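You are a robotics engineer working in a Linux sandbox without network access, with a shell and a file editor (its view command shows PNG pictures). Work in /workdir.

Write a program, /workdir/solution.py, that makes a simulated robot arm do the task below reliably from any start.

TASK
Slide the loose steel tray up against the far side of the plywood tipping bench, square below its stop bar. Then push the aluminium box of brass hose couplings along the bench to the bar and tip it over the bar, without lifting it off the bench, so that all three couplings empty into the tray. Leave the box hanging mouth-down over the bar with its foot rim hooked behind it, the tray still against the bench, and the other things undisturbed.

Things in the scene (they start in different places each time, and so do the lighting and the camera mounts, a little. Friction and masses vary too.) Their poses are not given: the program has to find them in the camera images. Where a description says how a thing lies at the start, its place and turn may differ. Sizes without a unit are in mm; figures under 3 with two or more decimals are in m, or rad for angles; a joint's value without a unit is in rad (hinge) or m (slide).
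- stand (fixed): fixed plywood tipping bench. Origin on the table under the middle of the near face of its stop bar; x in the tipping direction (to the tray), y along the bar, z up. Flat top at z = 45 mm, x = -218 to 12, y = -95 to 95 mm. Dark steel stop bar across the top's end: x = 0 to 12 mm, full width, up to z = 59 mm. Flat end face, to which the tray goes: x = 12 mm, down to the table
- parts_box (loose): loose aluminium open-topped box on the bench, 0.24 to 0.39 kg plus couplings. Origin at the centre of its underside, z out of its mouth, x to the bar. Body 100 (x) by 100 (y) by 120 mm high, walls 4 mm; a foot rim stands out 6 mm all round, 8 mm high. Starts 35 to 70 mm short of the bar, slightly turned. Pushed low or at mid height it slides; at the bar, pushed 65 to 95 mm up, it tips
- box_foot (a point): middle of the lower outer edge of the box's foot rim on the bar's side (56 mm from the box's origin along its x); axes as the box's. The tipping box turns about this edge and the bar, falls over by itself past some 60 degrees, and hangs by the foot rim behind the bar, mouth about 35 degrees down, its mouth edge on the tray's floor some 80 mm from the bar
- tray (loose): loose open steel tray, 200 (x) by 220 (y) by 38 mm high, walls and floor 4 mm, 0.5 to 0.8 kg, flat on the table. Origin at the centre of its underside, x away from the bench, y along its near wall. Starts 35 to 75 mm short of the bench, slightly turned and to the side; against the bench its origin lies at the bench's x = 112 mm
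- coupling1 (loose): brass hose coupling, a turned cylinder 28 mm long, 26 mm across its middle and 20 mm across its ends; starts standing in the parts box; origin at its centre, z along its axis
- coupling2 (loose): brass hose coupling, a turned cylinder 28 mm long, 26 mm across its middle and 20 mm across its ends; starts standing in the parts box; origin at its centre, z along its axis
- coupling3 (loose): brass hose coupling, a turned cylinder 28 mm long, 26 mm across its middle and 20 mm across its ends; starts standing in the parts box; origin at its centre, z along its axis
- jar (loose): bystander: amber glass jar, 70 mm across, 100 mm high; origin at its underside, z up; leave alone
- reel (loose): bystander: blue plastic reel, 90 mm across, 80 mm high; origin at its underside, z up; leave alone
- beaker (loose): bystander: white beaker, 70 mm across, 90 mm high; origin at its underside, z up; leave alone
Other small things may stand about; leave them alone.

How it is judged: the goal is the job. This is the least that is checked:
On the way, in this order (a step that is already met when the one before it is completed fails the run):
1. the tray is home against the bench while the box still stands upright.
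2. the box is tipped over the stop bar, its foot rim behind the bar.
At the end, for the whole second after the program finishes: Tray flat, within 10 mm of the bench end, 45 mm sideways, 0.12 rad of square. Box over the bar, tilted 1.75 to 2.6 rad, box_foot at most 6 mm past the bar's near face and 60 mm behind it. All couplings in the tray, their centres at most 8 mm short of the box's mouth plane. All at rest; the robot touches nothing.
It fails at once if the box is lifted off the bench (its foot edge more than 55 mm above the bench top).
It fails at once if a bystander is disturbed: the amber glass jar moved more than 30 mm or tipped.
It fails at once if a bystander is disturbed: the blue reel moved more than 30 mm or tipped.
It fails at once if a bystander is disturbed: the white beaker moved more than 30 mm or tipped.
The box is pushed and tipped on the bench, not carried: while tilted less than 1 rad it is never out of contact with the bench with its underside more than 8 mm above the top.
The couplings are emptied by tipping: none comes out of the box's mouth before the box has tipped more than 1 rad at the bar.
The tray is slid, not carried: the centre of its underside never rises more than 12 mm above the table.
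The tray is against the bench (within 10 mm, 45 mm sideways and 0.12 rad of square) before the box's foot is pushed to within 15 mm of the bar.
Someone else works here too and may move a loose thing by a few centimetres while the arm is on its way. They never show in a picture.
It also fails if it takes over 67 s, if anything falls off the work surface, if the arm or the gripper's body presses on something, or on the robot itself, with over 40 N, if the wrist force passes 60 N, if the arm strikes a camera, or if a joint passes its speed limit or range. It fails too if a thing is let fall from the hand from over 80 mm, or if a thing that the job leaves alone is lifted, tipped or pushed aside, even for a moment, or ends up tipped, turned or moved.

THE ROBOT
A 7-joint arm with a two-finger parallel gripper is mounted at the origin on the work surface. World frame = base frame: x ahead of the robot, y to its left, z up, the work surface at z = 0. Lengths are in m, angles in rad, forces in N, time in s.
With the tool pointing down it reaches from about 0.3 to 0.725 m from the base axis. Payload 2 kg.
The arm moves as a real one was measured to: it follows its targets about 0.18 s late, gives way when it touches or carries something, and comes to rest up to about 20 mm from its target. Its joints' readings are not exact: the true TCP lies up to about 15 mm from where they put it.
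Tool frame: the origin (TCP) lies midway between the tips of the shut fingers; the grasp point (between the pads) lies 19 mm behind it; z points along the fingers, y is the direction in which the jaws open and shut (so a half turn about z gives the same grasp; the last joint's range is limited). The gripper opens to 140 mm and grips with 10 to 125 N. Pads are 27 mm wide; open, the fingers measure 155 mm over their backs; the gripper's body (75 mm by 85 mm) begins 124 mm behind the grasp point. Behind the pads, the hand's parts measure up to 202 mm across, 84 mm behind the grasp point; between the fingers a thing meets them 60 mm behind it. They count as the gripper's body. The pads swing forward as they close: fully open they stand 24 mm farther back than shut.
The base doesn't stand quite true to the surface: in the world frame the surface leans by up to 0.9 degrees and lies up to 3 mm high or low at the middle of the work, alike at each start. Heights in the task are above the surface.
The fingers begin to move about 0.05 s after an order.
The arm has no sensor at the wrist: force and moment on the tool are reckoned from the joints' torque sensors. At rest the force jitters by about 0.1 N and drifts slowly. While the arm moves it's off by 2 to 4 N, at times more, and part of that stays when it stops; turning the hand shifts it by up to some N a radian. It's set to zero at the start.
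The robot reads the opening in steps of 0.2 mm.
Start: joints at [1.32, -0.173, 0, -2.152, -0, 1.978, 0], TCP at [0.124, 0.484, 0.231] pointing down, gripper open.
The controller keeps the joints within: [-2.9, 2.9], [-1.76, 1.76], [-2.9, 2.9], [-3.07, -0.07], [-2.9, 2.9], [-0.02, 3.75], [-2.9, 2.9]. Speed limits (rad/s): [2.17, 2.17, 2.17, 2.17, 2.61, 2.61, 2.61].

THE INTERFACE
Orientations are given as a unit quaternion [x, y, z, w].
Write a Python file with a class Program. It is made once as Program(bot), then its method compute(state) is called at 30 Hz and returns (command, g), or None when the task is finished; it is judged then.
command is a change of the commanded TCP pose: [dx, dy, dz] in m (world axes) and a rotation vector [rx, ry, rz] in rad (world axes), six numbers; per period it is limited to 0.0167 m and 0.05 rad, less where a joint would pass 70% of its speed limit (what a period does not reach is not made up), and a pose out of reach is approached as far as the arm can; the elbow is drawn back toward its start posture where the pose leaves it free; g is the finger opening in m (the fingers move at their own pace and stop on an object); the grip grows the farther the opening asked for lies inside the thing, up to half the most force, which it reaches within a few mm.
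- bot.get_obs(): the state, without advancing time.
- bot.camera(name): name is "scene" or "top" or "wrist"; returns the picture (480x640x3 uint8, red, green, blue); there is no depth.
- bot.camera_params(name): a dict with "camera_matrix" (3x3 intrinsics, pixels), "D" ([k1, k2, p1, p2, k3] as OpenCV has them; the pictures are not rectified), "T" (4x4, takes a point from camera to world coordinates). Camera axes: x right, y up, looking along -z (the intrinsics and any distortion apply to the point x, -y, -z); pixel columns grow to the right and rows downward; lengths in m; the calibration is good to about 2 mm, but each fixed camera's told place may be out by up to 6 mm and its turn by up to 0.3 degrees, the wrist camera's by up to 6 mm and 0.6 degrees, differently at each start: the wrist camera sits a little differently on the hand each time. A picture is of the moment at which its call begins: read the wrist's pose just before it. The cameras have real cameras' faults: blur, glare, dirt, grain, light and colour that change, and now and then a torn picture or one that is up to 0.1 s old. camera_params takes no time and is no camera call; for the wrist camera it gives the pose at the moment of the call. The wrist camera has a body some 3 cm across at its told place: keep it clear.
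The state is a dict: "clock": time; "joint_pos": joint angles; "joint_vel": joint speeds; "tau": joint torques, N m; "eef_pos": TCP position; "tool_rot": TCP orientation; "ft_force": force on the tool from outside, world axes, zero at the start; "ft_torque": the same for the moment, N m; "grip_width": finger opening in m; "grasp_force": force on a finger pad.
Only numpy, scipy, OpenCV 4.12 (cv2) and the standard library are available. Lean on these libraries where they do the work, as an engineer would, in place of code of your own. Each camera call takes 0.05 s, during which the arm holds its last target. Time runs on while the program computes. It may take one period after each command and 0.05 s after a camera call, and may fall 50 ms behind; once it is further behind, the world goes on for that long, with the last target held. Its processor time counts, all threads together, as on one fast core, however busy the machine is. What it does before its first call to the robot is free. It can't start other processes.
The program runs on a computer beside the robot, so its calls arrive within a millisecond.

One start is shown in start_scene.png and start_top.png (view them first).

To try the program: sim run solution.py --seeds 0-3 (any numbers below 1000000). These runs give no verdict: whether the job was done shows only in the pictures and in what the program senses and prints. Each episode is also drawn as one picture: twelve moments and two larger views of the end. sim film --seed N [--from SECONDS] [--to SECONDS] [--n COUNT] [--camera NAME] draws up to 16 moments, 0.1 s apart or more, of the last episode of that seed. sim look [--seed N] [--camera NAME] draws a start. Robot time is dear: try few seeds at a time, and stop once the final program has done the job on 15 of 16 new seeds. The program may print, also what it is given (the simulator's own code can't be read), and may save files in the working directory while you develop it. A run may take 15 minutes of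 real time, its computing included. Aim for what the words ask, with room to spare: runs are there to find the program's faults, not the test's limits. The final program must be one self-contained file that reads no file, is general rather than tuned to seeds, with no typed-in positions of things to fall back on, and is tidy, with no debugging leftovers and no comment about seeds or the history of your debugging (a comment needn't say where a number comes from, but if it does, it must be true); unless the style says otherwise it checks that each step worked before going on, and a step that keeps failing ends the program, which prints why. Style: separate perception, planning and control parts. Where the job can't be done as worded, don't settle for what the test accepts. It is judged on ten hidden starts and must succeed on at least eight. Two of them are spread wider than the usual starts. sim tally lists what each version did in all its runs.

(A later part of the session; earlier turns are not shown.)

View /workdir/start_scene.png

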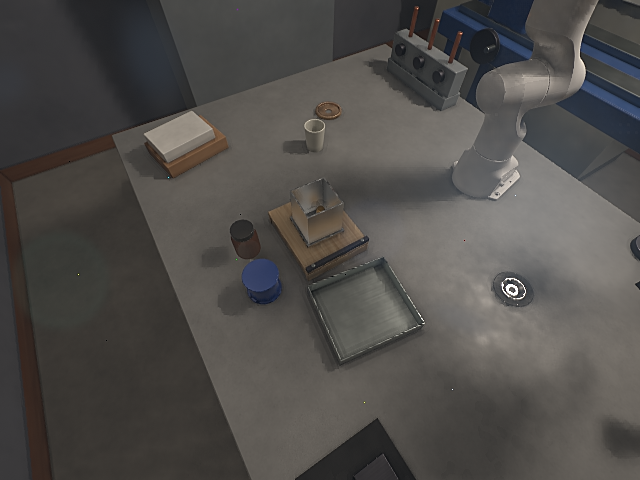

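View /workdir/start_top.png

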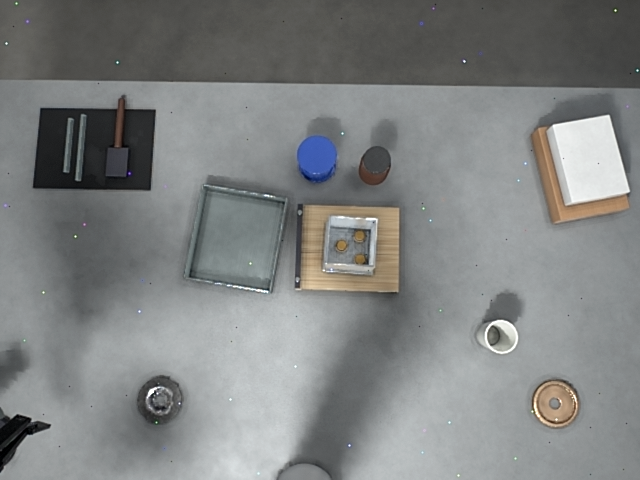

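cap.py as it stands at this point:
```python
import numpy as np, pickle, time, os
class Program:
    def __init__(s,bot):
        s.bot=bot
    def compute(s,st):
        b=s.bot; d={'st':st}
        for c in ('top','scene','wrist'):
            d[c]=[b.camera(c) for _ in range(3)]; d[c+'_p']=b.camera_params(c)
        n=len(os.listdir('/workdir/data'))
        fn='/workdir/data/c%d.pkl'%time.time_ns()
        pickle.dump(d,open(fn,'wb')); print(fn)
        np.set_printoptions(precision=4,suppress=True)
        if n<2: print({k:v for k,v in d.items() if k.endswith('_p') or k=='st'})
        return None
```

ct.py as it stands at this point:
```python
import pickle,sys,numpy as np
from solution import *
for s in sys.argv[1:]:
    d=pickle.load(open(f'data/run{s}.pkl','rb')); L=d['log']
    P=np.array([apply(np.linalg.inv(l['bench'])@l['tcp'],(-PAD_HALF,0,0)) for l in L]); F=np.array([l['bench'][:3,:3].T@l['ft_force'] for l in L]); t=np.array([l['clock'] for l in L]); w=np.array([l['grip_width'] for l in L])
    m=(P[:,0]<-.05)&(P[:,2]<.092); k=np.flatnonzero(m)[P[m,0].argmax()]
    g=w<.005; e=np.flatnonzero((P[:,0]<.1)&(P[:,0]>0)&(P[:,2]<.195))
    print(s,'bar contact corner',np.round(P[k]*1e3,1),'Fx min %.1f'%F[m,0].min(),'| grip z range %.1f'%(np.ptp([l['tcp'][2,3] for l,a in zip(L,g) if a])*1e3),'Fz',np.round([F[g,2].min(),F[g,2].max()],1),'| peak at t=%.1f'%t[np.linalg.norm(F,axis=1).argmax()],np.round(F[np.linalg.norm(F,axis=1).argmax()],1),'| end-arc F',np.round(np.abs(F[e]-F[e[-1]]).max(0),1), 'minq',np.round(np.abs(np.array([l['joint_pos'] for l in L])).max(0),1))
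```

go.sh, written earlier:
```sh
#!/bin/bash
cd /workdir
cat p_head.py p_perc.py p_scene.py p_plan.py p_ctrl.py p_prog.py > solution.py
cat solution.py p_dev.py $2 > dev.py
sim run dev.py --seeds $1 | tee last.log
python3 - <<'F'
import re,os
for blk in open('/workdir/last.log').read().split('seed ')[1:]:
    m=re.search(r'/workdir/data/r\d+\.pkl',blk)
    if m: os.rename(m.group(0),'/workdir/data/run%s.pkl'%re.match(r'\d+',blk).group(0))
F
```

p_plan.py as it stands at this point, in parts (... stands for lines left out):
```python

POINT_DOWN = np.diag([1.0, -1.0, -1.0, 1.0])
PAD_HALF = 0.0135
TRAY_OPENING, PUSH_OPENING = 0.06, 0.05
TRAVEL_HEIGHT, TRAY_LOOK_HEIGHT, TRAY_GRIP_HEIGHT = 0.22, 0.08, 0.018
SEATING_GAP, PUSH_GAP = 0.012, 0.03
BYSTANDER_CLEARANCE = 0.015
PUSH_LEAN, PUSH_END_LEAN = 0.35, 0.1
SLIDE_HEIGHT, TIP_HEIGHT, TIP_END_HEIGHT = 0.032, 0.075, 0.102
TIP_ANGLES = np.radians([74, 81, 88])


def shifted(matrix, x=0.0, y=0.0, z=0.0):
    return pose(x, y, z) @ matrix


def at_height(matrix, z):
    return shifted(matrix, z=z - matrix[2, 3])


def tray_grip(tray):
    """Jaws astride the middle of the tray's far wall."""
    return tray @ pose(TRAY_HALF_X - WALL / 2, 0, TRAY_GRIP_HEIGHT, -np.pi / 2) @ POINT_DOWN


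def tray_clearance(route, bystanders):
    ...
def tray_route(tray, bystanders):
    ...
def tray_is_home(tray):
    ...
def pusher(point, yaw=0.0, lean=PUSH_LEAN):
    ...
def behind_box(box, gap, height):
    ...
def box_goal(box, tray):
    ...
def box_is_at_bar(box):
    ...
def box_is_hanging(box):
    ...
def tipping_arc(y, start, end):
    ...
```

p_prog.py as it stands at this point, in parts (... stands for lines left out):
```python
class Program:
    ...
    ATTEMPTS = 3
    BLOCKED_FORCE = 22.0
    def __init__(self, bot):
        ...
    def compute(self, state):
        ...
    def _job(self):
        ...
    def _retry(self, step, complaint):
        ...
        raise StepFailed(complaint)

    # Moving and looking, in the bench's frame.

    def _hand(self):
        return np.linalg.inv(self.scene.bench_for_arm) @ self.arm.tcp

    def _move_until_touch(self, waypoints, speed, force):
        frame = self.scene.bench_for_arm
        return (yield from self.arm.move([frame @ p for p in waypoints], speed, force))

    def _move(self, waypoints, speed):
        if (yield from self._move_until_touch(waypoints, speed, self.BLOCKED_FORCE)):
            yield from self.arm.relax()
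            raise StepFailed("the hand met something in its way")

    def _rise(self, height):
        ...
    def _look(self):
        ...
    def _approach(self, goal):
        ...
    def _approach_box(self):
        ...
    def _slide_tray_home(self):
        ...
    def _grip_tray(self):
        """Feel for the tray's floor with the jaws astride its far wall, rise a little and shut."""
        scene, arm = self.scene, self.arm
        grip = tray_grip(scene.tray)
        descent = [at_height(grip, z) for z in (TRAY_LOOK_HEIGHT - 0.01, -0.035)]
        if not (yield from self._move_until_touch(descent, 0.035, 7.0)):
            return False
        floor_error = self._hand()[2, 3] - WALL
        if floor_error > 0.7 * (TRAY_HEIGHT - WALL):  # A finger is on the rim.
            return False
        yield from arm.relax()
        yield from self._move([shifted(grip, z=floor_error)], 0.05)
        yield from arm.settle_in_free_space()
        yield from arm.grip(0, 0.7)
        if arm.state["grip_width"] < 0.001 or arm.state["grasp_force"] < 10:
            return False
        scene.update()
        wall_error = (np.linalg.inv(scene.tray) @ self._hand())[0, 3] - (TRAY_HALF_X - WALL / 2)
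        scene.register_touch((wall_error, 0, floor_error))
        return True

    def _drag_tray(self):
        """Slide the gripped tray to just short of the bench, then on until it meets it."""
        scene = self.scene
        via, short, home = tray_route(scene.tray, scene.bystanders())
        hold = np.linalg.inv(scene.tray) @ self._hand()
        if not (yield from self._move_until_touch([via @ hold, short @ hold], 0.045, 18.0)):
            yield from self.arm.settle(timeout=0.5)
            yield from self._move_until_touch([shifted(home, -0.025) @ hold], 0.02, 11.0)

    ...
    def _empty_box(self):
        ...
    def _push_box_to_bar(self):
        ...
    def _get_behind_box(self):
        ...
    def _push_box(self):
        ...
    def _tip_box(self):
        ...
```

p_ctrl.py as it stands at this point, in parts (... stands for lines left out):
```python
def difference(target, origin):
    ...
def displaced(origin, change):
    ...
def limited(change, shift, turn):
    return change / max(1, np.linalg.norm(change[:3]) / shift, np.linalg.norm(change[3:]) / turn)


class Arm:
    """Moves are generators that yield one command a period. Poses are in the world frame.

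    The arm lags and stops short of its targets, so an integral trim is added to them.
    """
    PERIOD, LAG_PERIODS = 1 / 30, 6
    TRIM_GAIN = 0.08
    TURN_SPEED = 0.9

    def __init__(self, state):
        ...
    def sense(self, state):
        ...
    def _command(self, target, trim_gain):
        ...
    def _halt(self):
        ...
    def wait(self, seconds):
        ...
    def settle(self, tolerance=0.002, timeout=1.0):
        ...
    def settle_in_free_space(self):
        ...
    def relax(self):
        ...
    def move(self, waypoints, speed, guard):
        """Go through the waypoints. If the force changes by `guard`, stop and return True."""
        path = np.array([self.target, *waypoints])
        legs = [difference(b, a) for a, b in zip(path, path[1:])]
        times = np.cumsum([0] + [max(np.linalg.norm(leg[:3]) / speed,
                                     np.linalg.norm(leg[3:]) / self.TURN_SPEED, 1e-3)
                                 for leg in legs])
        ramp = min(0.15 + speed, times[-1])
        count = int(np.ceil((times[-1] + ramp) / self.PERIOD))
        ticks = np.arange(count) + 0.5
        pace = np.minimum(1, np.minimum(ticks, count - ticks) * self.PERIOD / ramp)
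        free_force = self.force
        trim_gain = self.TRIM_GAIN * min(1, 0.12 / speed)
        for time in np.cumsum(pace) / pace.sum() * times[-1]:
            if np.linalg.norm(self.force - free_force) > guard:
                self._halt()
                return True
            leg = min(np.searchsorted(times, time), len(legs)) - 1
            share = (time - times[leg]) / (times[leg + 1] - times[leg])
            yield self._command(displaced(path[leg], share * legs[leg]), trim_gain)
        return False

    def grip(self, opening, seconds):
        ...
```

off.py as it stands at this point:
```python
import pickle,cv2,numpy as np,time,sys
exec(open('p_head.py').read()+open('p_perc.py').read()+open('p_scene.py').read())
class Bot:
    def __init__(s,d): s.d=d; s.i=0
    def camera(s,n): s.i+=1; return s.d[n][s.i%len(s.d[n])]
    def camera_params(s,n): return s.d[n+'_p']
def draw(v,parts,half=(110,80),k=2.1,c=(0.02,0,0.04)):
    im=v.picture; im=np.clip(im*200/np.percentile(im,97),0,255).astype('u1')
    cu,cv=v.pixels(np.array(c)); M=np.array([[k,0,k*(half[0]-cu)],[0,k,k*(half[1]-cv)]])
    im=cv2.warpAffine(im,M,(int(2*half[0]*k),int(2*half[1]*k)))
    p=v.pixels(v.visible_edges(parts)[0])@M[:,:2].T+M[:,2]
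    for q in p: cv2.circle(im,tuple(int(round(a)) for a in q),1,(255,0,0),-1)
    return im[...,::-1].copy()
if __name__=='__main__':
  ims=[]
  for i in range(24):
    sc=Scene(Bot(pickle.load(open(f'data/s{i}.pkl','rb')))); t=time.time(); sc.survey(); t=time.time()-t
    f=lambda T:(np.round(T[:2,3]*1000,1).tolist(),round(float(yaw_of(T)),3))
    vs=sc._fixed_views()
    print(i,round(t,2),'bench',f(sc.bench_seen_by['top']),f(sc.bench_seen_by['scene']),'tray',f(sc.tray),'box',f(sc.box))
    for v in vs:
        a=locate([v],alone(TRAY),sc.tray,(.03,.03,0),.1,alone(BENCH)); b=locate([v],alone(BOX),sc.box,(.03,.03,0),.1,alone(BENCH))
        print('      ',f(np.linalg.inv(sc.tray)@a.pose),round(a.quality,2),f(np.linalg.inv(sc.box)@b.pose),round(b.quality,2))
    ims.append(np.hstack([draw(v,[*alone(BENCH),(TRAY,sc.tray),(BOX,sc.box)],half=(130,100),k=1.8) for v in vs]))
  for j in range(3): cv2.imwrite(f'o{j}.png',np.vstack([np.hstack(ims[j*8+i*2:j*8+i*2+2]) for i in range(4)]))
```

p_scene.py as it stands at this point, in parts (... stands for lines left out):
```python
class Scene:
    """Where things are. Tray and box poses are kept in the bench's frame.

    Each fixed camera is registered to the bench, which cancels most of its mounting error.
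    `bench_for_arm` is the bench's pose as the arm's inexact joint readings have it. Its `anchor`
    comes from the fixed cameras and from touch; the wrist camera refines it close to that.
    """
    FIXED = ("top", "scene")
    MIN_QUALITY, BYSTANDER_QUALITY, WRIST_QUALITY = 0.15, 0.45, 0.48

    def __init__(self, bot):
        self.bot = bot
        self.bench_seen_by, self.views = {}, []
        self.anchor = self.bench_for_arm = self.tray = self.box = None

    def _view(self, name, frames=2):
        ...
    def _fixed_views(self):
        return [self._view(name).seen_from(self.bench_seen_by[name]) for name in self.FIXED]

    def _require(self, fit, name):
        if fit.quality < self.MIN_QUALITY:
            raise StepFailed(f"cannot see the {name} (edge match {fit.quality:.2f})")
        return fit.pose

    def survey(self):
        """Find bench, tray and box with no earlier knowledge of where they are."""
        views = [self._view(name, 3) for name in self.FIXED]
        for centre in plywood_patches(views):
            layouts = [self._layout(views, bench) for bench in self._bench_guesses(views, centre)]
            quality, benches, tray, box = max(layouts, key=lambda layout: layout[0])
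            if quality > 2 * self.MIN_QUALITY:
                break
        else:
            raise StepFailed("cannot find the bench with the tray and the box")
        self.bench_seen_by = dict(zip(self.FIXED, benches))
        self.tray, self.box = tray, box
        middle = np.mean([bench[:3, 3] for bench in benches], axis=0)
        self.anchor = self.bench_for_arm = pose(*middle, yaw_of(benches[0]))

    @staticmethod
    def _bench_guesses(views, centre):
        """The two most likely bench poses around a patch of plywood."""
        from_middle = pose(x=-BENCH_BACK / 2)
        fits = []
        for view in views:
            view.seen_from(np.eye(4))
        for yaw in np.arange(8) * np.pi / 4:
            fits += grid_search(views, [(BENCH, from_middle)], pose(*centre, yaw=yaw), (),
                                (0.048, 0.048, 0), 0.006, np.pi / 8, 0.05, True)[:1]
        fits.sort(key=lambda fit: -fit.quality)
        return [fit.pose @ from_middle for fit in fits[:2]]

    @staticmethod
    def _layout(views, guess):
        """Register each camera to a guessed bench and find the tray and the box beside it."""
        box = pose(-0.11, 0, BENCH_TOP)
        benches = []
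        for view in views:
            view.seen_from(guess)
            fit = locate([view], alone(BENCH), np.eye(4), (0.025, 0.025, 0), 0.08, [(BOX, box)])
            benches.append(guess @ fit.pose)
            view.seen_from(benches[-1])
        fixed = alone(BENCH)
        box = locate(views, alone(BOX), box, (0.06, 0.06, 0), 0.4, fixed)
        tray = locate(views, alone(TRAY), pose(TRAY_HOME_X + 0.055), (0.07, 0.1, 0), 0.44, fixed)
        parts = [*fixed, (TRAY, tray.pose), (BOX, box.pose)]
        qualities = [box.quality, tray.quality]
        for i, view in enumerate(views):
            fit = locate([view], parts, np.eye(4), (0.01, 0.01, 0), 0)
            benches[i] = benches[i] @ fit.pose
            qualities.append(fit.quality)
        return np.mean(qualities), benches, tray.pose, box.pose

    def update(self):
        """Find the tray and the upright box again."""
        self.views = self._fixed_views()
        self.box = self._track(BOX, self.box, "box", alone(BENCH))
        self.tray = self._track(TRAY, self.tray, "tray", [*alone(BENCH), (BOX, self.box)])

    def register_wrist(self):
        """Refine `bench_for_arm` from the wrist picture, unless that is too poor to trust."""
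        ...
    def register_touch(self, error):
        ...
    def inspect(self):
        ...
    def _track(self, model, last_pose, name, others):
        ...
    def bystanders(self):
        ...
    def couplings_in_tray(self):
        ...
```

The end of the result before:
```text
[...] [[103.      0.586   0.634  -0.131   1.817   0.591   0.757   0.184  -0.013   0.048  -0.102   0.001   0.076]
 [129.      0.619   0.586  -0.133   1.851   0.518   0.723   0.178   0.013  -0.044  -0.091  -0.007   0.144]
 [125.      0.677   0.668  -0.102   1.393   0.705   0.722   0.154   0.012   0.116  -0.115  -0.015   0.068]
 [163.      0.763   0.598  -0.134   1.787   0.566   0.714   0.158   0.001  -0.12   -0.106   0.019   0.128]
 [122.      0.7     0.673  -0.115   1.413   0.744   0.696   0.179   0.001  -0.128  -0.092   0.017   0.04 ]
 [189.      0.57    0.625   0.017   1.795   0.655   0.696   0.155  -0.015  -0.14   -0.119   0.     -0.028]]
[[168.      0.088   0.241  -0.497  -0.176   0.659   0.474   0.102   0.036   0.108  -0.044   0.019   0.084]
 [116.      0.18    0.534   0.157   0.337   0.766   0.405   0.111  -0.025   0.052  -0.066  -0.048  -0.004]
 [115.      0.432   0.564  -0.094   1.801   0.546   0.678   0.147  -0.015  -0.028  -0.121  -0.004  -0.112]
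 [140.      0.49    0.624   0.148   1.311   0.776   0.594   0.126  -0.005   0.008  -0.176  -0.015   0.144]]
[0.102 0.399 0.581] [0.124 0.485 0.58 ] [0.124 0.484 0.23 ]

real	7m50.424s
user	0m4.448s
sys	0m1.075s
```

```bash
cd /workdir; for s in 168 116 115 140; do f=$(sim look --seed $s --camera scene | sed 's/picture: //'); mv $f lk/sc$s.jpg.x; done; python3 -c "
import cv2,numpy as np
S=(168,116,115,140)
cv2.imwrite('m.png',cv2.resize(np.vstack([np.hstack([cv2.imread(f'lk/{i}.png') for i in S]),np.hstack([cv2.imread(f'lk/sc{i}.jpg.x') for i in S])]),None,fx=.75,fy=.75))"
```

View /workdir/m.png

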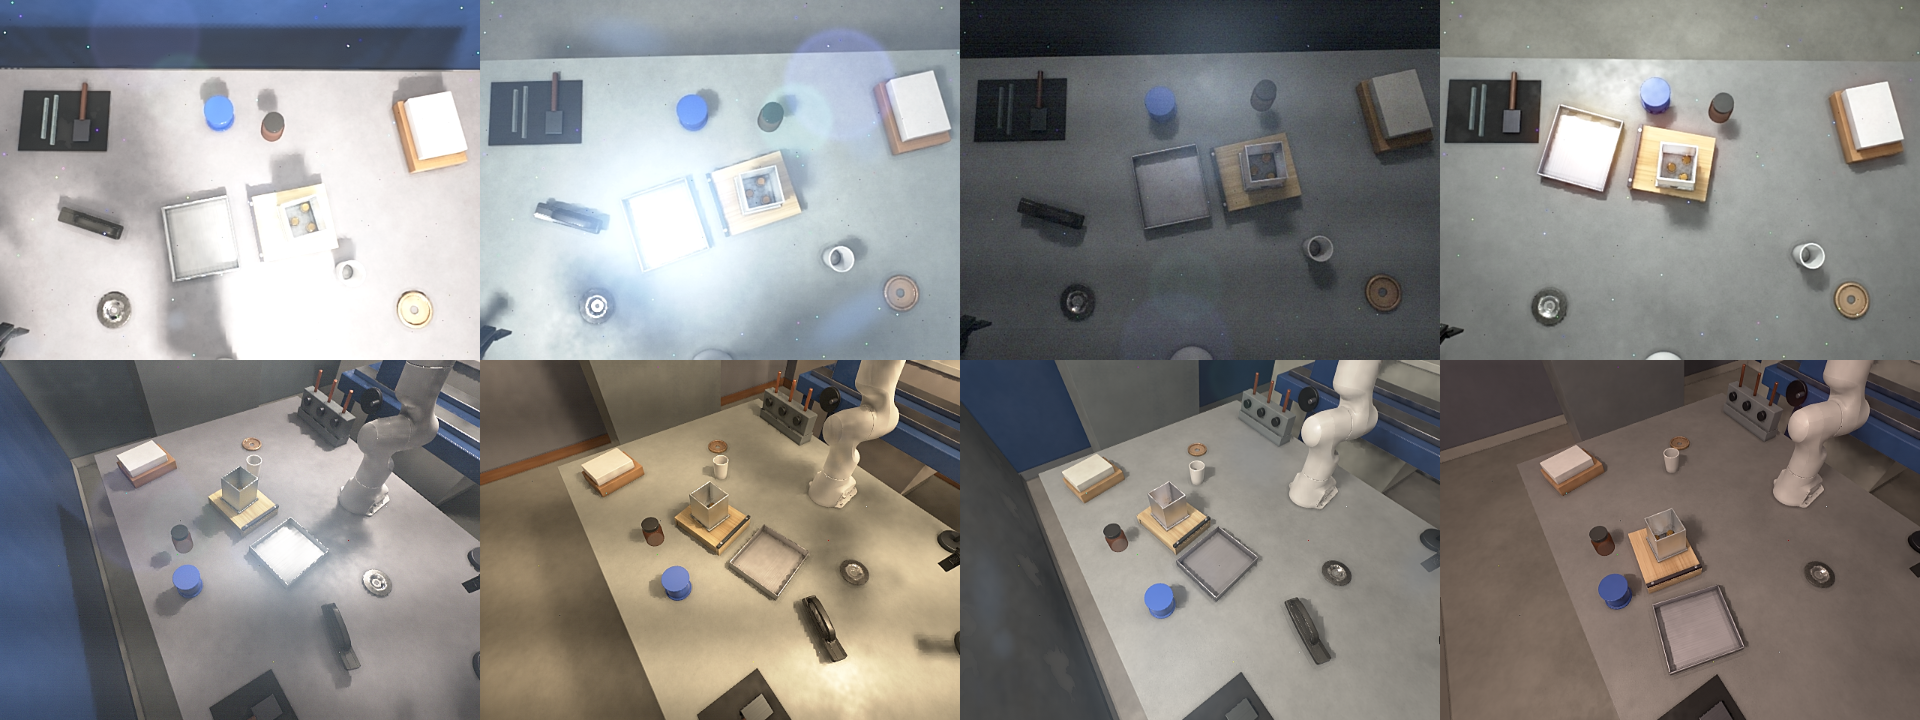

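```bash
cd /workdir; sim run cap.py --seeds 168,116,115,140 > cap.log; python3 - <<'E'
import re,os
t=open('/workdir/cap.log').read()
for s,f in re.findall(r'seed (\d+):.*?(/workdir/data/c\d+\.pkl)',t,re.S): os.rename(f,f'/workdir/data/s{s}.pkl')
def R(a,b):
    global s
    assert a in s,a
    s=s.replace(a,b)
s=open('p_plan.py').read()
R("PUSH_LEAN, PUSH_END_LEAN = 0.35, 0.1","PUSH_LEAN, PUSH_END_LEAN = 0.25, 0.1")
R("TIP_ANGLES =","SHOULDER_HEIGHT, TOOL_LENGTH, WRIST_OFFSET, WRIST_REACH = 0.333, 0.35, 0.088, 0.68\nTIP_ANGLES =")
R('''def tray_grip(''','''def within_reach(hand, bench):
    """`hand`, rolled about the pushing direction just enough to bring the wrist within reach."""
    heading = (yaw_of(hand) + np.pi / 4) % (np.pi / 2) - np.pi / 4
    axis = np.array([np.cos(heading), np.sin(heading), 0])
    for roll in sorted(np.linspace(-0.4, 0.4, 41), key=abs):
        rolled = hand.copy()
        rolled[:3, :3] = Rotation.from_rotvec(roll * axis).as_matrix() @ hand[:3, :3]
        x, y, z = apply(bench @ rolled, (0, 0, -TOOL_LENGTH))
        if np.hypot(np.hypot(x, y) - WRIST_OFFSET, z - SHOULDER_HEIGHT) < WRIST_REACH:
            return rolled
    raise StepFailed("the work is out of the arm's reach")


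def tray_grip(''')
open('p_plan.py','w').write(s)

s=open('p_prog.py').read()
R('''    def _move_until_touch(self, waypoints, speed, force):
        frame = self.scene.bench_for_arm
        return (yield from self.arm.move([frame @ p for p in waypoints], speed, force))
''','''    def _move_until_touch(self, waypoints, speed, force, may_roll=True):
        bench = self.scene.bench_for_arm
        path = [bench @ (within_reach(p, bench) if may_roll else p) for p in waypoints]
        return (yield from self.arm.move(path, speed, force))
''')
R('''        if not (yield from self._move_until_touch([via @ hold, short @ hold], 0.045, 18.0)):
''','''        way, seat = [via @ hold, short @ hold], [shifted(home, -0.025) @ hold]
        if not (yield from self._move_until_touch(way, 0.045, 18.0, may_roll=False)):
''')
R("self._move_until_touch([shifted(home, -0.025) @ hold], 0.02, 11.0)","self._move_until_touch(seat, 0.02, 10.0, may_roll=False)")
R("descent, 0.035, 7.0","descent, 0.03, 7.0")
open('p_prog.py','w').write(s)

s=open('p_ctrl.py').read()
R("    TURN_SPEED = 0.9\n","    TURN_SPEED = 0.9\n    FORCE_SHIFT_PER_RAD = 8.0\n")
R('''        """Go through the waypoints. If the force changes by `guard`, stop and return True."""''','''        """Go through the waypoints. If the force changes by `guard`, stop and return True.

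        Turning the hand shifts the force reading, so the guard widens with the turn made.
        """''')
R('''            if np.linalg.norm(self.force - free_force) > guard:
''','''            shift = self.FORCE_SHIFT_PER_RAD * np.linalg.norm(difference(self.tcp, path[0])[3:])
            if np.linalg.norm(self.force - free_force) > guard + shift:
''')
open('p_ctrl.py','w').write(s)

s=open('p_scene.py').read()
a=s.index("    def survey"); b=s.index("    def update")
s=s[:a]+'''    def survey(self):
        """Find bench, tray and box with no earlier knowledge of where they are."""
        views = [self._view(name, 3) for name in self.FIXED]
        layouts = []
        for centre in plywood_patches(views):
            layouts += [self._layout(views, bench) for bench in self._bench_guesses(views, centre)]
            quality, benches, self.tray, self.box = max(layouts, key=lambda layout: layout[0])
            if quality > self.SURE_QUALITY:
                break
        if quality < 2 * self.MIN_QUALITY:
            raise StepFailed("cannot find the bench with the tray and the box")
        self.bench_seen_by = dict(zip(self.FIXED, benches))
        middle = np.mean([bench[:3, 3] for bench in benches], axis=0)
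        self.anchor = self.bench_for_arm = pose(*middle, np.mean(np.unwrap(
            [yaw_of(bench) for bench in benches])))
        self.sq=[round(l[0],2) for l in layouts]

    @staticmethod
    def _bench_guesses(views, centre):
        """The likeliest bench poses around a patch of plywood, both ways round."""
        from_middle = pose(x=-BENCH_BACK / 2)
        for view in views:
            view.seen_from(np.eye(4))
        fits = [fit for yaw in np.arange(8) * np.pi / 4
                for fit in grid_search(views, [(BENCH, from_middle)], pose(*centre, yaw=yaw), (),
                                       (0.054, 0.054, 0), 0.006, np.pi / 8, 0.05, True)]
        fits.sort(key=lambda fit: -fit.quality)
        poses = [fit.pose for fit in fits[:3]] + [fits[0].pose @ pose(yaw=np.pi)]
        return [middle @ from_middle for middle in poses]

    @staticmethod
    def _layout(views, guess):
        """Fit everything around a guessed bench: (quality, bench by camera, tray, box).

        Cameras are registered to the bench alone, then to all three things together.
        """
        def register(parts, others):
            fits = [locate([view.seen_from(guess)], parts, np.eye(4), (0.025, 0.025, 0), 0.08,
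                           others) for view in views]
            for view, fit in zip(views, fits):
                view.seen_from(guess @ fit.pose)
            return fits

        bench, box = alone(BENCH), pose(BENCH_BACK / 2, 0, BENCH_TOP)
        register(bench, [(BOX, box)])
        box = locate(views, alone(BOX), box, (0.06, 0.06, 0), 0.4, bench)
        tray = locate(views, alone(TRAY), pose(TRAY_HOME_X + 0.055), (0.07, 0.1, 0), 0.44, bench)
        fits = register([*bench, (TRAY, tray.pose), (BOX, box.pose)], ())
        quality = np.mean([fit.quality for fit in (*fits, box, tray)])
        return quality, [guess @ fit.pose for fit in fits], tray.pose, box.pose

'''+s[b:]
R("MIN_QUALITY, BYSTANDER_QUALITY, WRIST_QUALITY = 0.15, 0.45, 0.48","MIN_QUALITY, SURE_QUALITY, BYSTANDER_QUALITY, WRIST_QUALITY = 0.15, 0.5, 0.45, 0.48")
open('p_scene.py','w').write(s)
s=open('off.py').read()
s=s.replace("for i in range(24):","for i in [168,116,115,140]+list(range(24)):").replace("print(i,round(t,2),","print(i,round(t,2),np.array(sc.sq),")
s=s.replace("        print('      '","        if i>100: print('      '")
open('off.py','w').write(s)
E
OMP_NUM_THREADS=1 OPENBLAS_NUM_THREADS=1 python3 off.py
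```

View /workdir/o0.png

```text
168 5.3 [0.48 0.21 0.47 0.23 0.07 0.09 0.07 0.1 ] bench ([438.3, -97.6], 1.767) ([441.0, -91.0], 1.759) tray ([171.0, -5.0], -0.0) box ([-122.0, -2.5], 0.096)
       ([-0.5, 0.5], 0.008) 0.6 ([0.4, -0.5], 0.004) 0.25
       ([0.5, 0.5], -0.004) 0.45 ([-0.5, 0.0], 0.004) 0.55
116 2.67 [0.64 0.33 0.64 0.33] bench ([476.7, -28.5], 1.855) ([477.1, -31.5], 1.859) tray ([168.5, 4.5], 0.012) box ([-114.5, 0.5], -0.092)
       ([-0.0, -0.0], 0.004) 0.53 ([-0.0, 0.0], -0.0) 0.69
       ([-0.5, -1.0], 0.004) 0.58 ([0.5, 0.0], -0.004) 0.71
115 2.5 [0.67 0.67 0.67 0.36] bench ([543.2, -91.5], 1.775) ([545.8, -102.2], 1.775) tray ([147.5, -15.5], -0.028) box ([-119.0, -1.5], -0.1)
       ([-0.5, 0.5], -0.0) 0.6 ([0.0, 0.0], -0.0) 0.68
       ([0.0, -0.5], 0.004) 0.72 ([-0.0, 0.5], 0.008) 0.7
140 2.58 [0.78 0.39 0.51 0.39] bench ([630.1, 77.8], 1.395) ([635.7, 75.7], 1.395) tray ([171.5, 2.0], -0.084) box ([-119.5, 19.5], 0.06)
       ([1.5, 0.1], 0.0) 0.75 ([-0.5, 0.0], 0.008) 0.77
       ([0.0, 0.0], 0.0) 0.86 ([0.5, -0.0], -0.004) 0.82
0 2.52 [0.66 0.67 0.33 0.32] bench ([485.2, -33.3], 1.253) ([473.7, -37.8], 1.257) tray ([181.0, 17.5], 0.068) box ([-107.0, 17.5], -0.144)
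1 1.91 [0.71 0.38 0.71 0.38] bench ([591.6, 82.2], 1.855) ([597.3, 75.6], 1.859) tray ([160.0, -2.5], -0.028) box ([-106.0, -18.0], 0.016)
2 1.52 [0.69 0.35 0.56 0.35] bench ([520.2, 27.8], 1.305) ([512.8, 31.2], 1.305) tray ([172.5, 10.0], -0.128) box ([-115.0, 6.5], -0.096)
3 2.21 [0.7  0.32 0.45 0.32] bench ([508.0, -22.1], 1.621) ([507.8, -18.1], 1.621) tray ([152.0, -2.0], -0.1) box ([-100.0, -15.0], 0.008)
4 2.27 [0.7  0.37 0.7  0.37] bench ([613.8, -93.5], 1.291) ([615.6, -94.6], 1.299) tray ([171.5, -4.0], -0.092) box ([-95.5, 2.0], -0.0)
5 1.47 [0.69 0.36 0.6  0.36] bench ([611.2, -34.8], 1.429) ([612.8, -37.5], 1.433) tray ([150.5, -4.5], -0.132) box ([-124.0, 20.5], -0.08)
6 2.54 [0.61 0.62 0.34 0.34] bench ([604.2, -152.0], 1.491) ([609.4, -150.0], 1.487) tray ([187.0, 7.0], -0.044) box ([-102.5, -14.5], 0.108)
7 2.57 [0.73 0.37 0.51 0.38] bench ([612.8, 44.2], 1.395) ([609.6, 45.8], 1.391) tray ([160.0, 14.5], 0.1) box ([-98.0, -1.0], -0.06)
8 2.54 [0.74 0.39 0.74 0.39] bench ([547.5, 172.7], 1.751) ([550.1, 172.2], 1.751) tray ([182.5, -3.5], -0.036) box ([-122.0, 0.0], -0.064)
9 2.63 [0.62 0.3  0.29 0.3 ] bench ([583.9, 15.2], 1.743) ([573.0, 16.0], 1.747) tray ([177.0, 17.0], 0.124) box ([-124.0, -2.0], -0.132)
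10 1.89 [0.69 0.35 0.55 0.35] bench ([621.4, -106.6], 1.337) ([622.7, -103.3], 1.337) tray ([168.0, -13.5], 0.108) box ([-111.5, 18.5], -0.04)
11 2.6 [0.73 0.32 0.74 0.32] bench ([514.0, -60.0], 1.265) ([517.4, -62.5], 1.265) tray ([153.0, 19.0], -0.104) box ([-93.0, 5.5], 0.008)
12 2.7 [0.71 0.34 0.71 0.34] bench ([585.8, 108.8], 1.355) ([585.7, 105.8], 1.355) tray ([161.5, -10.0], -0.112) box ([-95.5, 14.0], 0.02)
13 2.72 [0.64 0.35 0.32 0.35] bench ([540.9, 95.2], 1.413) ([532.8, 91.3], 1.413) tray ([152.0, 19.0], -0.144) box ([-93.5, 20.5], 0.096)
14 2.56 [0.63 0.32 0.47 0.32] bench ([465.3, -117.3], 1.801) ([467.1, -116.3], 1.805) tray ([172.5, 2.0], 0.068) box ([-110.0, 2.5], -0.128)
15 2.61 [0.73 0.37 0.56 0.37] bench ([509.1, 129.0], 1.279) ([507.6, 125.8], 1.279) tray ([170.5, -14.0], -0.044) box ([-110.0, 19.0], 0.104)
16 2.49 [0.7  0.7  0.48 0.43] bench ([549.1, -154.8], 1.467) ([554.6, -140.7], 1.471) tray ([171.0, -19.0], 0.104) box ([-124.5, 12.0], 0.064)
17 2.85 [0.7  0.56 0.71 0.36] bench ([548.5, -159.5], 1.485) ([559.7, -165.1], 1.485) tray ([156.5, -3.5], 0.032) box ([-99.5, -18.5], 0.032)
18 2.57 [0.58 0.26 0.58 0.26] bench ([550.2, 64.7], 1.299) ([550.4, 65.2], 1.295) tray ([185.5, 4.5], 0.028) box ([-109.0, -14.0], 0.072)
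19 2.68 [0.76 0.71 0.37 0.37] bench ([584.4, 53.0], 1.291) ([577.0, 49.5], 1.291) tray ([160.0, 8.0], 0.012) box ([-116.0, 16.5], -0.008)
20 2.41 [0.79 0.4  0.4  0.4 ] bench ([470.5, 0.5], 1.587) ([470.0, 0.5], 1.583) tray ([164.0, -17.0], 0.144) box ([-102.0, -1.0], -0.064)
21 2.49 [0.63 0.34 0.33 0.34] bench ([562.6, -22.3], 1.305) ([555.4, -30.3], 1.309) tray ([174.0, 19.0], -0.112) box ([-92.0, 8.0], 0.048)
22 2.46 [0.72 0.32 0.33 0.32] bench ([550.2, 45.4], 1.663) ([545.1, 50.9], 1.667) tray ([168.0, 20.0], 0.104) box ([-123.0, 3.5], -0.132)
23 2.54 [0.78 0.39 0.78 0.39] bench ([608.9, 52.5], 1.317) ([603.1, 58.2], 1.321) tray ([174.0, 13.5], -0.084) box ([-101.0, -1.0], -0.044)
```

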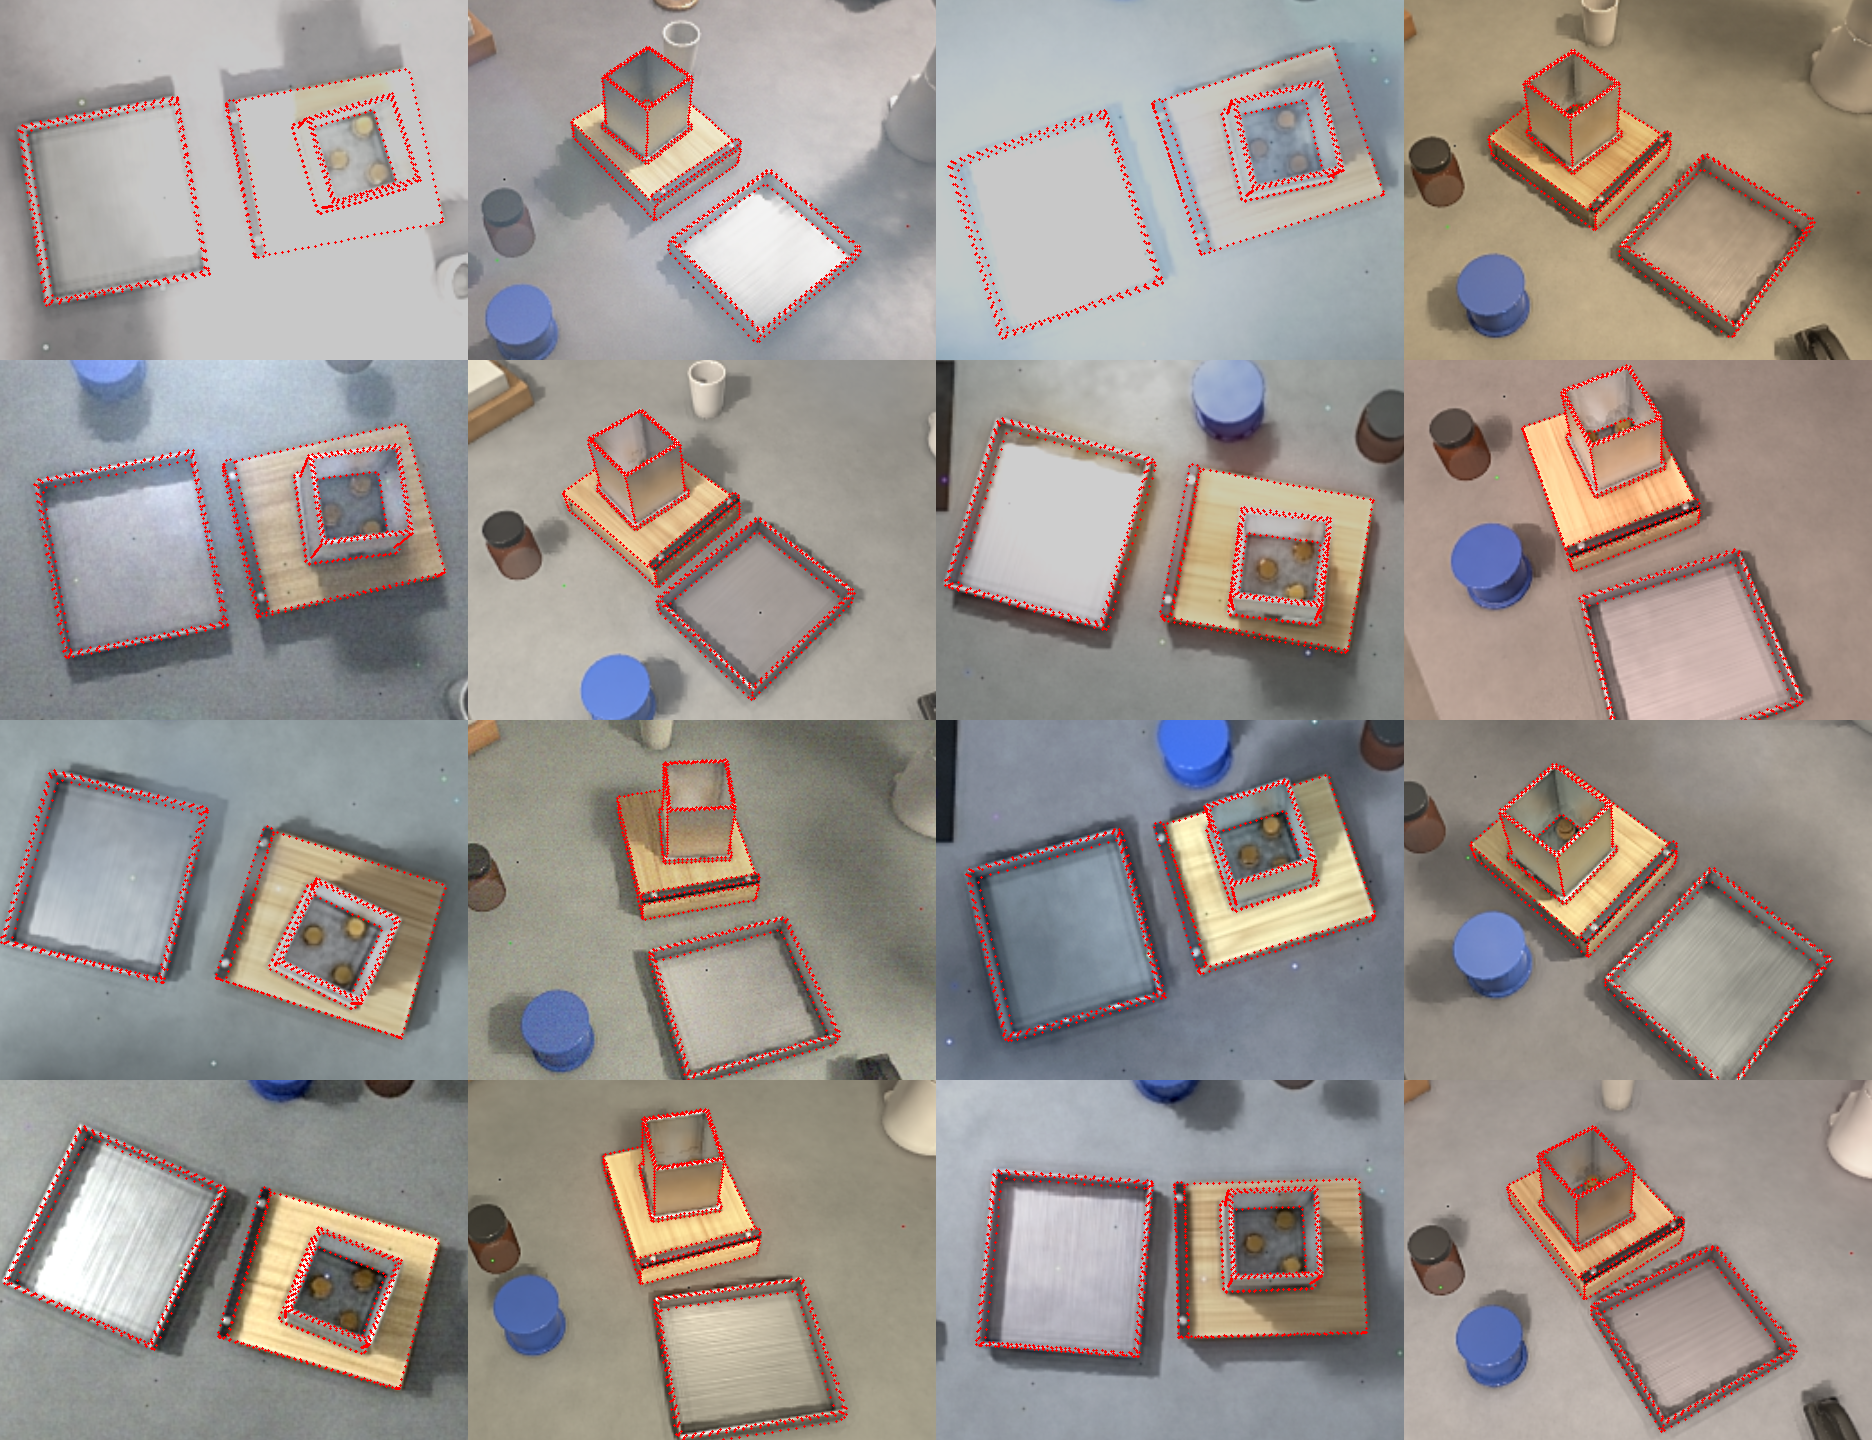

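```bash
cd /workdir; sed -i '/self.sq=/d' p_scene.py; sed -i 's/np.array(sc.sq),//' off.py; ./go.sh 168,112,103,122; python3 ct.py 168 112 103 122; echo 'TIP_ANGLES = np.radians([74,81,88]); _ta=tipping_arc
_P._tip_box_orig=_P._tip_box
def _tb(self):
    y=self.scene.box[1,3]
    for a,b in((0,50),(50,58),(58,64),(64,70),(70,76)):
        yield from self._move(tipping_arc(y,np.radians(a),np.radians(b)),0.06); yield from self.arm.wait(.8); print("arc",b); self.scene.inspect()
        if tilt_of(self.scene.box)>np.pi/2: break
    yield from self._move([at_height(self._hand(), TRAVEL_HEIGHT),pusher((0.7 * BENCH_BACK, 0, TRAVEL_HEIGHT))], 0.15)
    yield from self.arm.wait(1.0)
_P._tip_box=_tb' > x_lean.py; ./go.sh 9,16 x_lean.py | grep -v "wrist q\|update"
```

```text
seed 168: ran (41.54 s, 2.69 s of it while the program computed)
  peaks (forces smoothed over 0.04 s; joint_speed as a share of its limit): {'wrist_N': 13.8, 'joint_speed': 0.36}
  printed:
    0.0-1.7 survey tray (171.0 -5.0 0.0 y-0.000) box (-122.0 -2.5 45.0 y0.096) tilt 0.00 q []
    5.2-5.6 update tray (171.5 -4.5 0.0 y0.008) box (-122.0 -3.0 45.0 y0.104) tilt 0.00 q [0.39 0.45]
          wrist q 0.64 (1.0 -6.5 3.5 y-0.020) bench (445.8 -92.1 3.5 y1.743) hand (268.4 4.6 75.9 y1.589)
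    10.8-11.2 update tray (172.5 -5.0 0.0 y-0.004) box (-122.0 -3.0 45.0 y0.104) tilt 0.00 q [0.4  0.41]
          touch [-1.   0.   1.6]
    19.9-20.1 update tray (112.0 4.0 0.0 y0.000) box (-121.5 -2.5 45.0 y0.096) tilt 0.00 q [0.48 0.55]
          wrist q 0.60 (-9.5 -1.0 -4.5 y-0.004) bench (448.6 -102.2 0.6 y1.739) hand (-204.9 -17.3 228.3 y0.102)
    21.6-22.0 update tray (112.0 4.0 0.0 y0.000) box (-121.5 -2.5 45.0 y0.096) tilt 0.00 q [0.49 0.55]
          wrist q 0.62 (-10.0 -1.0 -4.0 y-0.000) bench (448.7 -102.7 1.1 y1.743) hand (-212.6 -9.9 220.1 y0.093)
    25.0-25.3 update tray (112.0 4.0 0.0 y0.004) box (-121.5 -2.5 45.0 y0.092) tilt 0.00 q [0.41 0.53]
          wrist q 0.55 (-7.5 -2.5 -4.0 y-0.000) bench (449.8 -100.0 1.1 y1.743) hand (-217.1 -10.5 72.9 y0.100)
    31.6-31.9 update tray (111.5 4.0 0.0 y0.000) box (-55.5 3.5 45.0 y-0.020) tilt 0.00 q [0.44 0.54]
          wrist q 0.58 (-8.5 -1.5 -2.5 y0.004) bench (448.9 -101.2 2.6 y1.747) hand (-138.0 4.4 115.7 y0.000)
    36.5-36.8 inspect tray (116.0 5.0 0.0 y-0.004) box (18.3 4.0 112.3 y-0.008) tilt 2.16 q [0.35 0.33]
    39.8-40.1 inspect tray (110.5 4.5 0.0 y-0.004) box (18.3 2.5 112.3 y0.004) tilt 2.16 q [0.71 0.52]
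    Tray home, box hanging, 3 of 3 couplings in sight in the tray.
    /workdir/data/r1799223425770153925.pkl
seed 112: ran (40.55 s, 2.4 s of it while the program computed)
  peaks (forces smoothed over 0.04 s; joint_speed as a share of its limit): {'wrist_N': 14.7, 'joint_speed': 0.59}
  printed:
    0.0-1.3 survey tray (151.0 -1.5 0.0 y-0.072) box (-115.5 9.0 45.0 y0.096) tilt 0.00 q []
    5.3-5.6 update tray (152.0 -2.0 0.0 y-0.080) box (-115.5 9.0 45.0 y0.092) tilt 0.00 q [0.65 0.54]
          wrist q 0.73 (0.5 -4.5 10.0 y-0.004) bench (583.3 152.4 10.0 y1.263) hand (252.7 -2.0 69.8 y1.503)
    10.5-10.8 update tray (151.5 -2.5 0.0 y-0.072) box (-116.0 9.0 45.0 y0.092) tilt 0.00 q [0.66 0.49]
          touch [-0.9  0.   0.9]
    19.0-19.3 update tray (113.5 0.0 0.0 y-0.004) box (-115.0 9.0 45.0 y0.100) tilt 0.00 q [0.47 0.68]
          wrist q 0.74 (-6.5 -6.0 -4.0 y-0.016) bench (586.8 143.5 6.9 y1.247) hand (-202.2 6.4 225.1 y0.096)
    20.4-20.8 update tray (113.5 0.0 0.0 y-0.004) box (-115.0 9.0 45.0 y0.096) tilt 0.00 q [0.46 0.68]
          wrist q 0.74 (-6.5 -6.0 -4.0 y-0.016) bench (586.8 143.5 6.9 y1.247) hand (-207.5 -1.1 219.4 y0.094)
    23.9-24.3 update tray (113.5 0.0 0.0 y-0.004) box (-115.0 9.0 45.0 y0.100) tilt 0.00 q [0.52 0.68]
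          wrist q 0.61 (-3.5 -4.5 -2.5 y-0.008) bench (586.3 146.8 8.4 y1.255) hand (-210.4 -0.7 70.6 y0.088)
    30.4-30.8 update tray (113.5 0.0 0.0 y-0.004) box (-56.5 -0.5 45.0 y0.000) tilt 0.00 q [0.47 0.67]
          wrist q 0.65 (-3.0 -4.5 -2.5 y-0.016) bench (586.5 147.3 8.4 y1.247) hand (-140.7 -0.4 117.4 y0.006)
    35.4-35.8 inspect tray (113.5 0.0 0.0 y-0.004) box (22.9 0.0 117.7 y-0.044) tilt 2.24 q [0.29 0.45]
    38.8-39.1 inspect tray (114.0 0.5 0.0 y-0.004) box (21.0 -0.5 115.0 y-0.052) tilt 2.20 q [0.52 0.66]
    Tray home, box hanging, 3 of 3 couplings in sight in the tray.
    /workdir/data/r1799223422498018613.pkl
seed 103: ran (40.48 s, 2.2 s of it while the program computed)
  peaks (forces smoothed over 0.04 s; joint_speed as a share of its limit): {'wrist_N': 14.1, 'joint_speed': 0.32}
  printed:
    0.0-1.4 survey tray (181.5 -15.0 0.0 y0.052) box (-101.0 -2.0 45.0 y0.080) tilt 0.00 q []
    5.3-5.7 update tray (182.0 -15.5 0.0 y0.052) box (-101.0 -2.0 45.0 y0.076) tilt 0.00 q [0.48 0.52]
          wrist q 0.73 (-4.5 -7.5 9.0 y-0.016) bench (614.8 -141.1 9.0 y1.783) hand (287.2 2.9 71.0 y1.638)
    11.1-11.3 update tray (182.5 -15.5 0.0 y0.052) box (-101.0 -2.0 45.0 y0.076) tilt 0.00 q [0.5  0.45]
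          touch [-0.6  0.  -1.4]
    20.5-20.8 update tray (116.5 4.0 0.0 y-0.000) box (-100.5 -2.0 45.0 y0.080) tilt 0.00 q [0.59 0.44]
          wrist q 0.50 (-9.0 3.5 -3.5 y-0.000) bench (613.4 -151.2 4.1 y1.783) hand (-186.0 -13.7 225.8 y0.080)
    21.5-21.8 update tray (112.5 4.0 0.0 y-0.000) box (-100.5 -1.5 45.0 y0.080) tilt 0.00 q [0.61 0.64]
          wrist q 0.51 (-9.5 3.5 -3.0 y0.004) bench (613.5 -151.7 4.6 y1.787) hand (-194.6 -8.4 219.6 y0.051)
    24.3-24.6 update tray (112.0 4.0 0.0 y-0.000) box (-100.5 -2.0 45.0 y0.080) tilt 0.00 q [0.56 0.64]
          wrist q 0.46 (-7.5 1.0 -1.0 y-0.004) bench (613.5 -151.7 4.6 y1.787) hand (-194.3 -10.4 74.4 y0.080)
    30.5-30.8 update tray (112.5 4.0 0.0 y-0.000) box (-55.5 10.0 45.0 y0.004) tilt 0.00 q [0.58 0.64]
          wrist q 0.44 (-7.5 3.0 -5.0 y-0.000) bench (613.5 -151.7 4.6 y1.787) hand (-137.7 5.1 116.5 y0.003)
    35.5-35.8 inspect tray (112.5 4.0 0.0 y-0.000) box (19.0 11.5 115.0 y-0.016) tilt 2.20 q [0.42 0.46]
    38.8-39.0 inspect tray (112.5 4.0 0.0 y-0.000) box (18.5 10.0 115.0 y-0.000) tilt 2.20 q [0.65 0.66]
    Tray home, box hanging, 3 of 3 couplings in sight in the tray.
    /workdir/data/r1799223427475251483.pkl
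seed 122: ran (41.64 s, 1.89 s of it while the program computed)
  peaks (forces smoothed over 0.04 s; joint_speed as a share of its limit): {'wrist_N': 10.58, 'joint_speed': 0.6}
  printed:
    0.0-1.1 survey tray (180.5 1.0 0.0 y-0.124) box (-93.5 16.5 45.0 y0.044) tilt 0.00 q []
    5.5-5.8 update tray (180.5 1.0 0.0 y-0.124) box (-93.5 16.5 45.0 y0.048) tilt 0.00 q [0.68 0.5 ]
          wrist q 0.55 (-2.0 -13.5 7.0 y-0.008) bench (667.1 -115.6 7.0 y1.369) hand (280.0 6.6 72.3 y1.461)
    11.3-11.6 update tray (180.0 1.5 0.0 y-0.120) box (-93.5 16.5 45.0 y0.048) tilt 0.00 q [0.73 0.42]
          touch [0.8 0.  3.2]
    20.5-20.7 update tray (114.0 1.5 0.0 y-0.004) box (-93.5 16.5 45.0 y0.048) tilt 0.00 q [0.71 0.59]
          wrist q 0.58 (-8.5 3.0 -9.0 y-0.020) bench (662.6 -122.5 1.2 y1.349) hand (-177.8 4.4 228.8 y0.067)
    22.1-22.4 update tray (113.0 1.5 0.0 y0.004) box (-93.5 16.5 45.0 y0.048) tilt 0.00 q [0.71 0.64]
          wrist q 0.59 (-8.5 3.0 -9.0 y-0.020) bench (662.6 -122.5 1.2 y1.349) hand (-185.7 12.4 221.1 y0.049)
    25.4-25.7 update tray (113.0 1.5 0.0 y0.004) box (-93.5 16.5 45.0 y0.044) tilt 0.00 q [0.69 0.64]
          wrist q 0.41 (-6.0 2.5 -7.0 y-0.004) bench (662.6 -122.5 1.2 y1.349) hand (-186.7 11.3 72.9 y0.052)
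    31.7-32.1 update tray (113.0 1.5 0.0 y0.004) box (-55.5 6.0 45.0 y-0.000) tilt 0.00 q [0.72 0.64]
          wrist q 0.44 (-6.0 2.5 -7.5 y-0.020) bench (662.6 -122.5 1.2 y1.349) hand (-139.4 5.0 117.7 y0.001)
    36.6-37.0 inspect tray (112.5 1.5 0.0 y0.008) box (18.3 5.5 112.3 y0.008) tilt 2.16 q [0.37 0.5 ]
    39.9-40.2 inspect tray (112.5 1.5 0.0 y0.008) box (18.3 5.5 112.3 y0.004) tilt 2.16 q [0.62 0.66]
    Tray home, box hanging, 1 of 3 couplings in sight in the tray.
    /workdir/data/r1799223428573185191.pkl
seed 103 drawn, picture: /workdir/pics/film_41_103.png
seed 112 drawn, picture: /workdir/pics/film_41_112.png
seed 122 drawn, picture: /workdir/pics/film_41_122.png
seed 168 drawn, picture: /workdir/pics/film_41_168.png
4 run
168 bar contact corner [-104.9    4.    77.4] Fx min -11.7 | grip z range 1.3 Fz [-3.3  1.6] | peak at t=8.6 [-2.8  2.5 16.2] | end-arc F [3.1 2.6 4.2] minq [1.3 0.5 0.3 2.7 0.2 2.6 1.1]
112 bar contact corner [-103.9   -0.8   77.7] Fx min -10.7 | grip z range 3.7 Fz [-5.2  1.6] | peak at t=13.8 [12.  -2.9 -4.1] | end-arc F [2.3 1.8 6.7] minq [1.3 0.9 0.3 2.3 0.4 2.4 2.1]
103 bar contact corner [-100.4    8.4   79.1] Fx min -9.7 | grip z range 0.6 Fz [-4.3  0.7] | peak at t=8.8 [-1.2  5.1 12.9] | end-arc F [2.  2.1 3.9] minq [1.3 0.8 0.4 2.3 0.5 2.4 1.1]
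122 bar contact corner [-100.7    5.7   77.8] Fx min -9.7 | grip z range 1.0 Fz [-3.6  0.5] | peak at t=15.3 [10.2  1.7 -3.2] | end-arc F [2.4 2.4 5.2] minq [1.3 0.8 0.3 2.2 0.3 2.2 1.6]
seed 9: ran (46.22 s, 3.17 s of it while the program computed)
  peaks (forces smoothed over 0.04 s; joint_speed as a share of its limit): {'wrist_N': 11.75, 'joint_speed': 0.28}
  printed:
    0.0-2.2 survey tray (177.0 17.0 0.0 y0.124) box (-124.0 -2.0 45.0 y-0.132) tilt 0.00 q []
          touch [-0.2  0.  -2.8]
    arc 50
    36.3-36.7 inspect tray (114.0 -0.5 0.0 y-0.004) box (-42.8 0.5 88.9 y-0.004) tilt 0.90 q [0.35 0.44]
    arc 58
    38.0-38.4 inspect tray (114.0 -1.0 0.0 y-0.004) box (-42.3 0.5 94.0 y-0.004) tilt 1.06 q [0.28 0.41]
    arc 64
    39.6-40.0 inspect tray (113.5 -0.5 0.0 y0.000) box (-38.4 1.0 97.1 y-0.012) tilt 1.14 q [0.25 0.35]
    arc 70
    41.2-41.6 inspect tray (113.5 -0.5 0.0 y-0.004) box (18.8 1.0 112.3 y-0.024) tilt 2.16 q [0.32 0.35]
    44.5-44.8 inspect tray (114.0 -0.5 0.0 y-0.004) box (18.5 -1.0 115.0 y0.004) tilt 2.20 q [0.6  0.57]
    Tray home, box hanging, 3 of 3 couplings in sight in the tray.
    /workdir/data/r1799223537778364030.pkl
seed 16: ran (47.09 s, 2.44 s of it while the program computed)
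  peaks (forces smoothed over 0.04 s; joint_speed as a share of its limit): {'wrist_N': 11.87, 'joint_speed': 0.33}
  printed:
    0.0-1.2 survey tray (171.0 -19.0 0.0 y0.104) box (-124.5 12.0 45.0 y0.064) tilt 0.00 q []
          touch [ 4.   0.  -3.2]
    arc 50
    35.4-35.8 inspect tray (111.0 4.5 0.0 y0.004) box (-51.3 3.5 88.9 y0.000) tilt 0.90 q [0.22 0.47]
    arc 58
    37.1-37.5 inspect tray (111.0 4.5 0.0 y0.004) box (-43.8 3.0 91.5 y-0.032) tilt 0.98 q [0.24 0.46]
    arc 64
    38.8-39.1 inspect tray (111.5 4.5 0.0 y0.004) box (-35.8 3.5 94.0 y-0.008) tilt 1.06 q [0.2  0.46]
    arc 70
    40.4-40.7 inspect tray (111.0 4.5 0.0 y0.004) box (-34.2 3.5 99.9 y0.004) tilt 1.22 q [0.2  0.44]
    arc 76
    42.0-42.3 inspect tray (111.5 4.5 0.0 y0.004) box (17.2 17.5 127.9 y-0.200) tilt 2.44 q [0.2  0.48]
    45.3-45.6 inspect tray (111.5 4.5 0.0 y0.004) box (21.4 4.0 117.7 y-0.016) tilt 2.24 q [0.51 0.49]
    Tray home, box hanging, 2 of 3 couplings in sight in the tray.
    /workdir/data/r1799223553755056983.pkl
seed 9 drawn, picture: /workdir/pics/film_43_9.png
seed 16 drawn, picture: /workdir/pics/film_43_16.png
2 run
```

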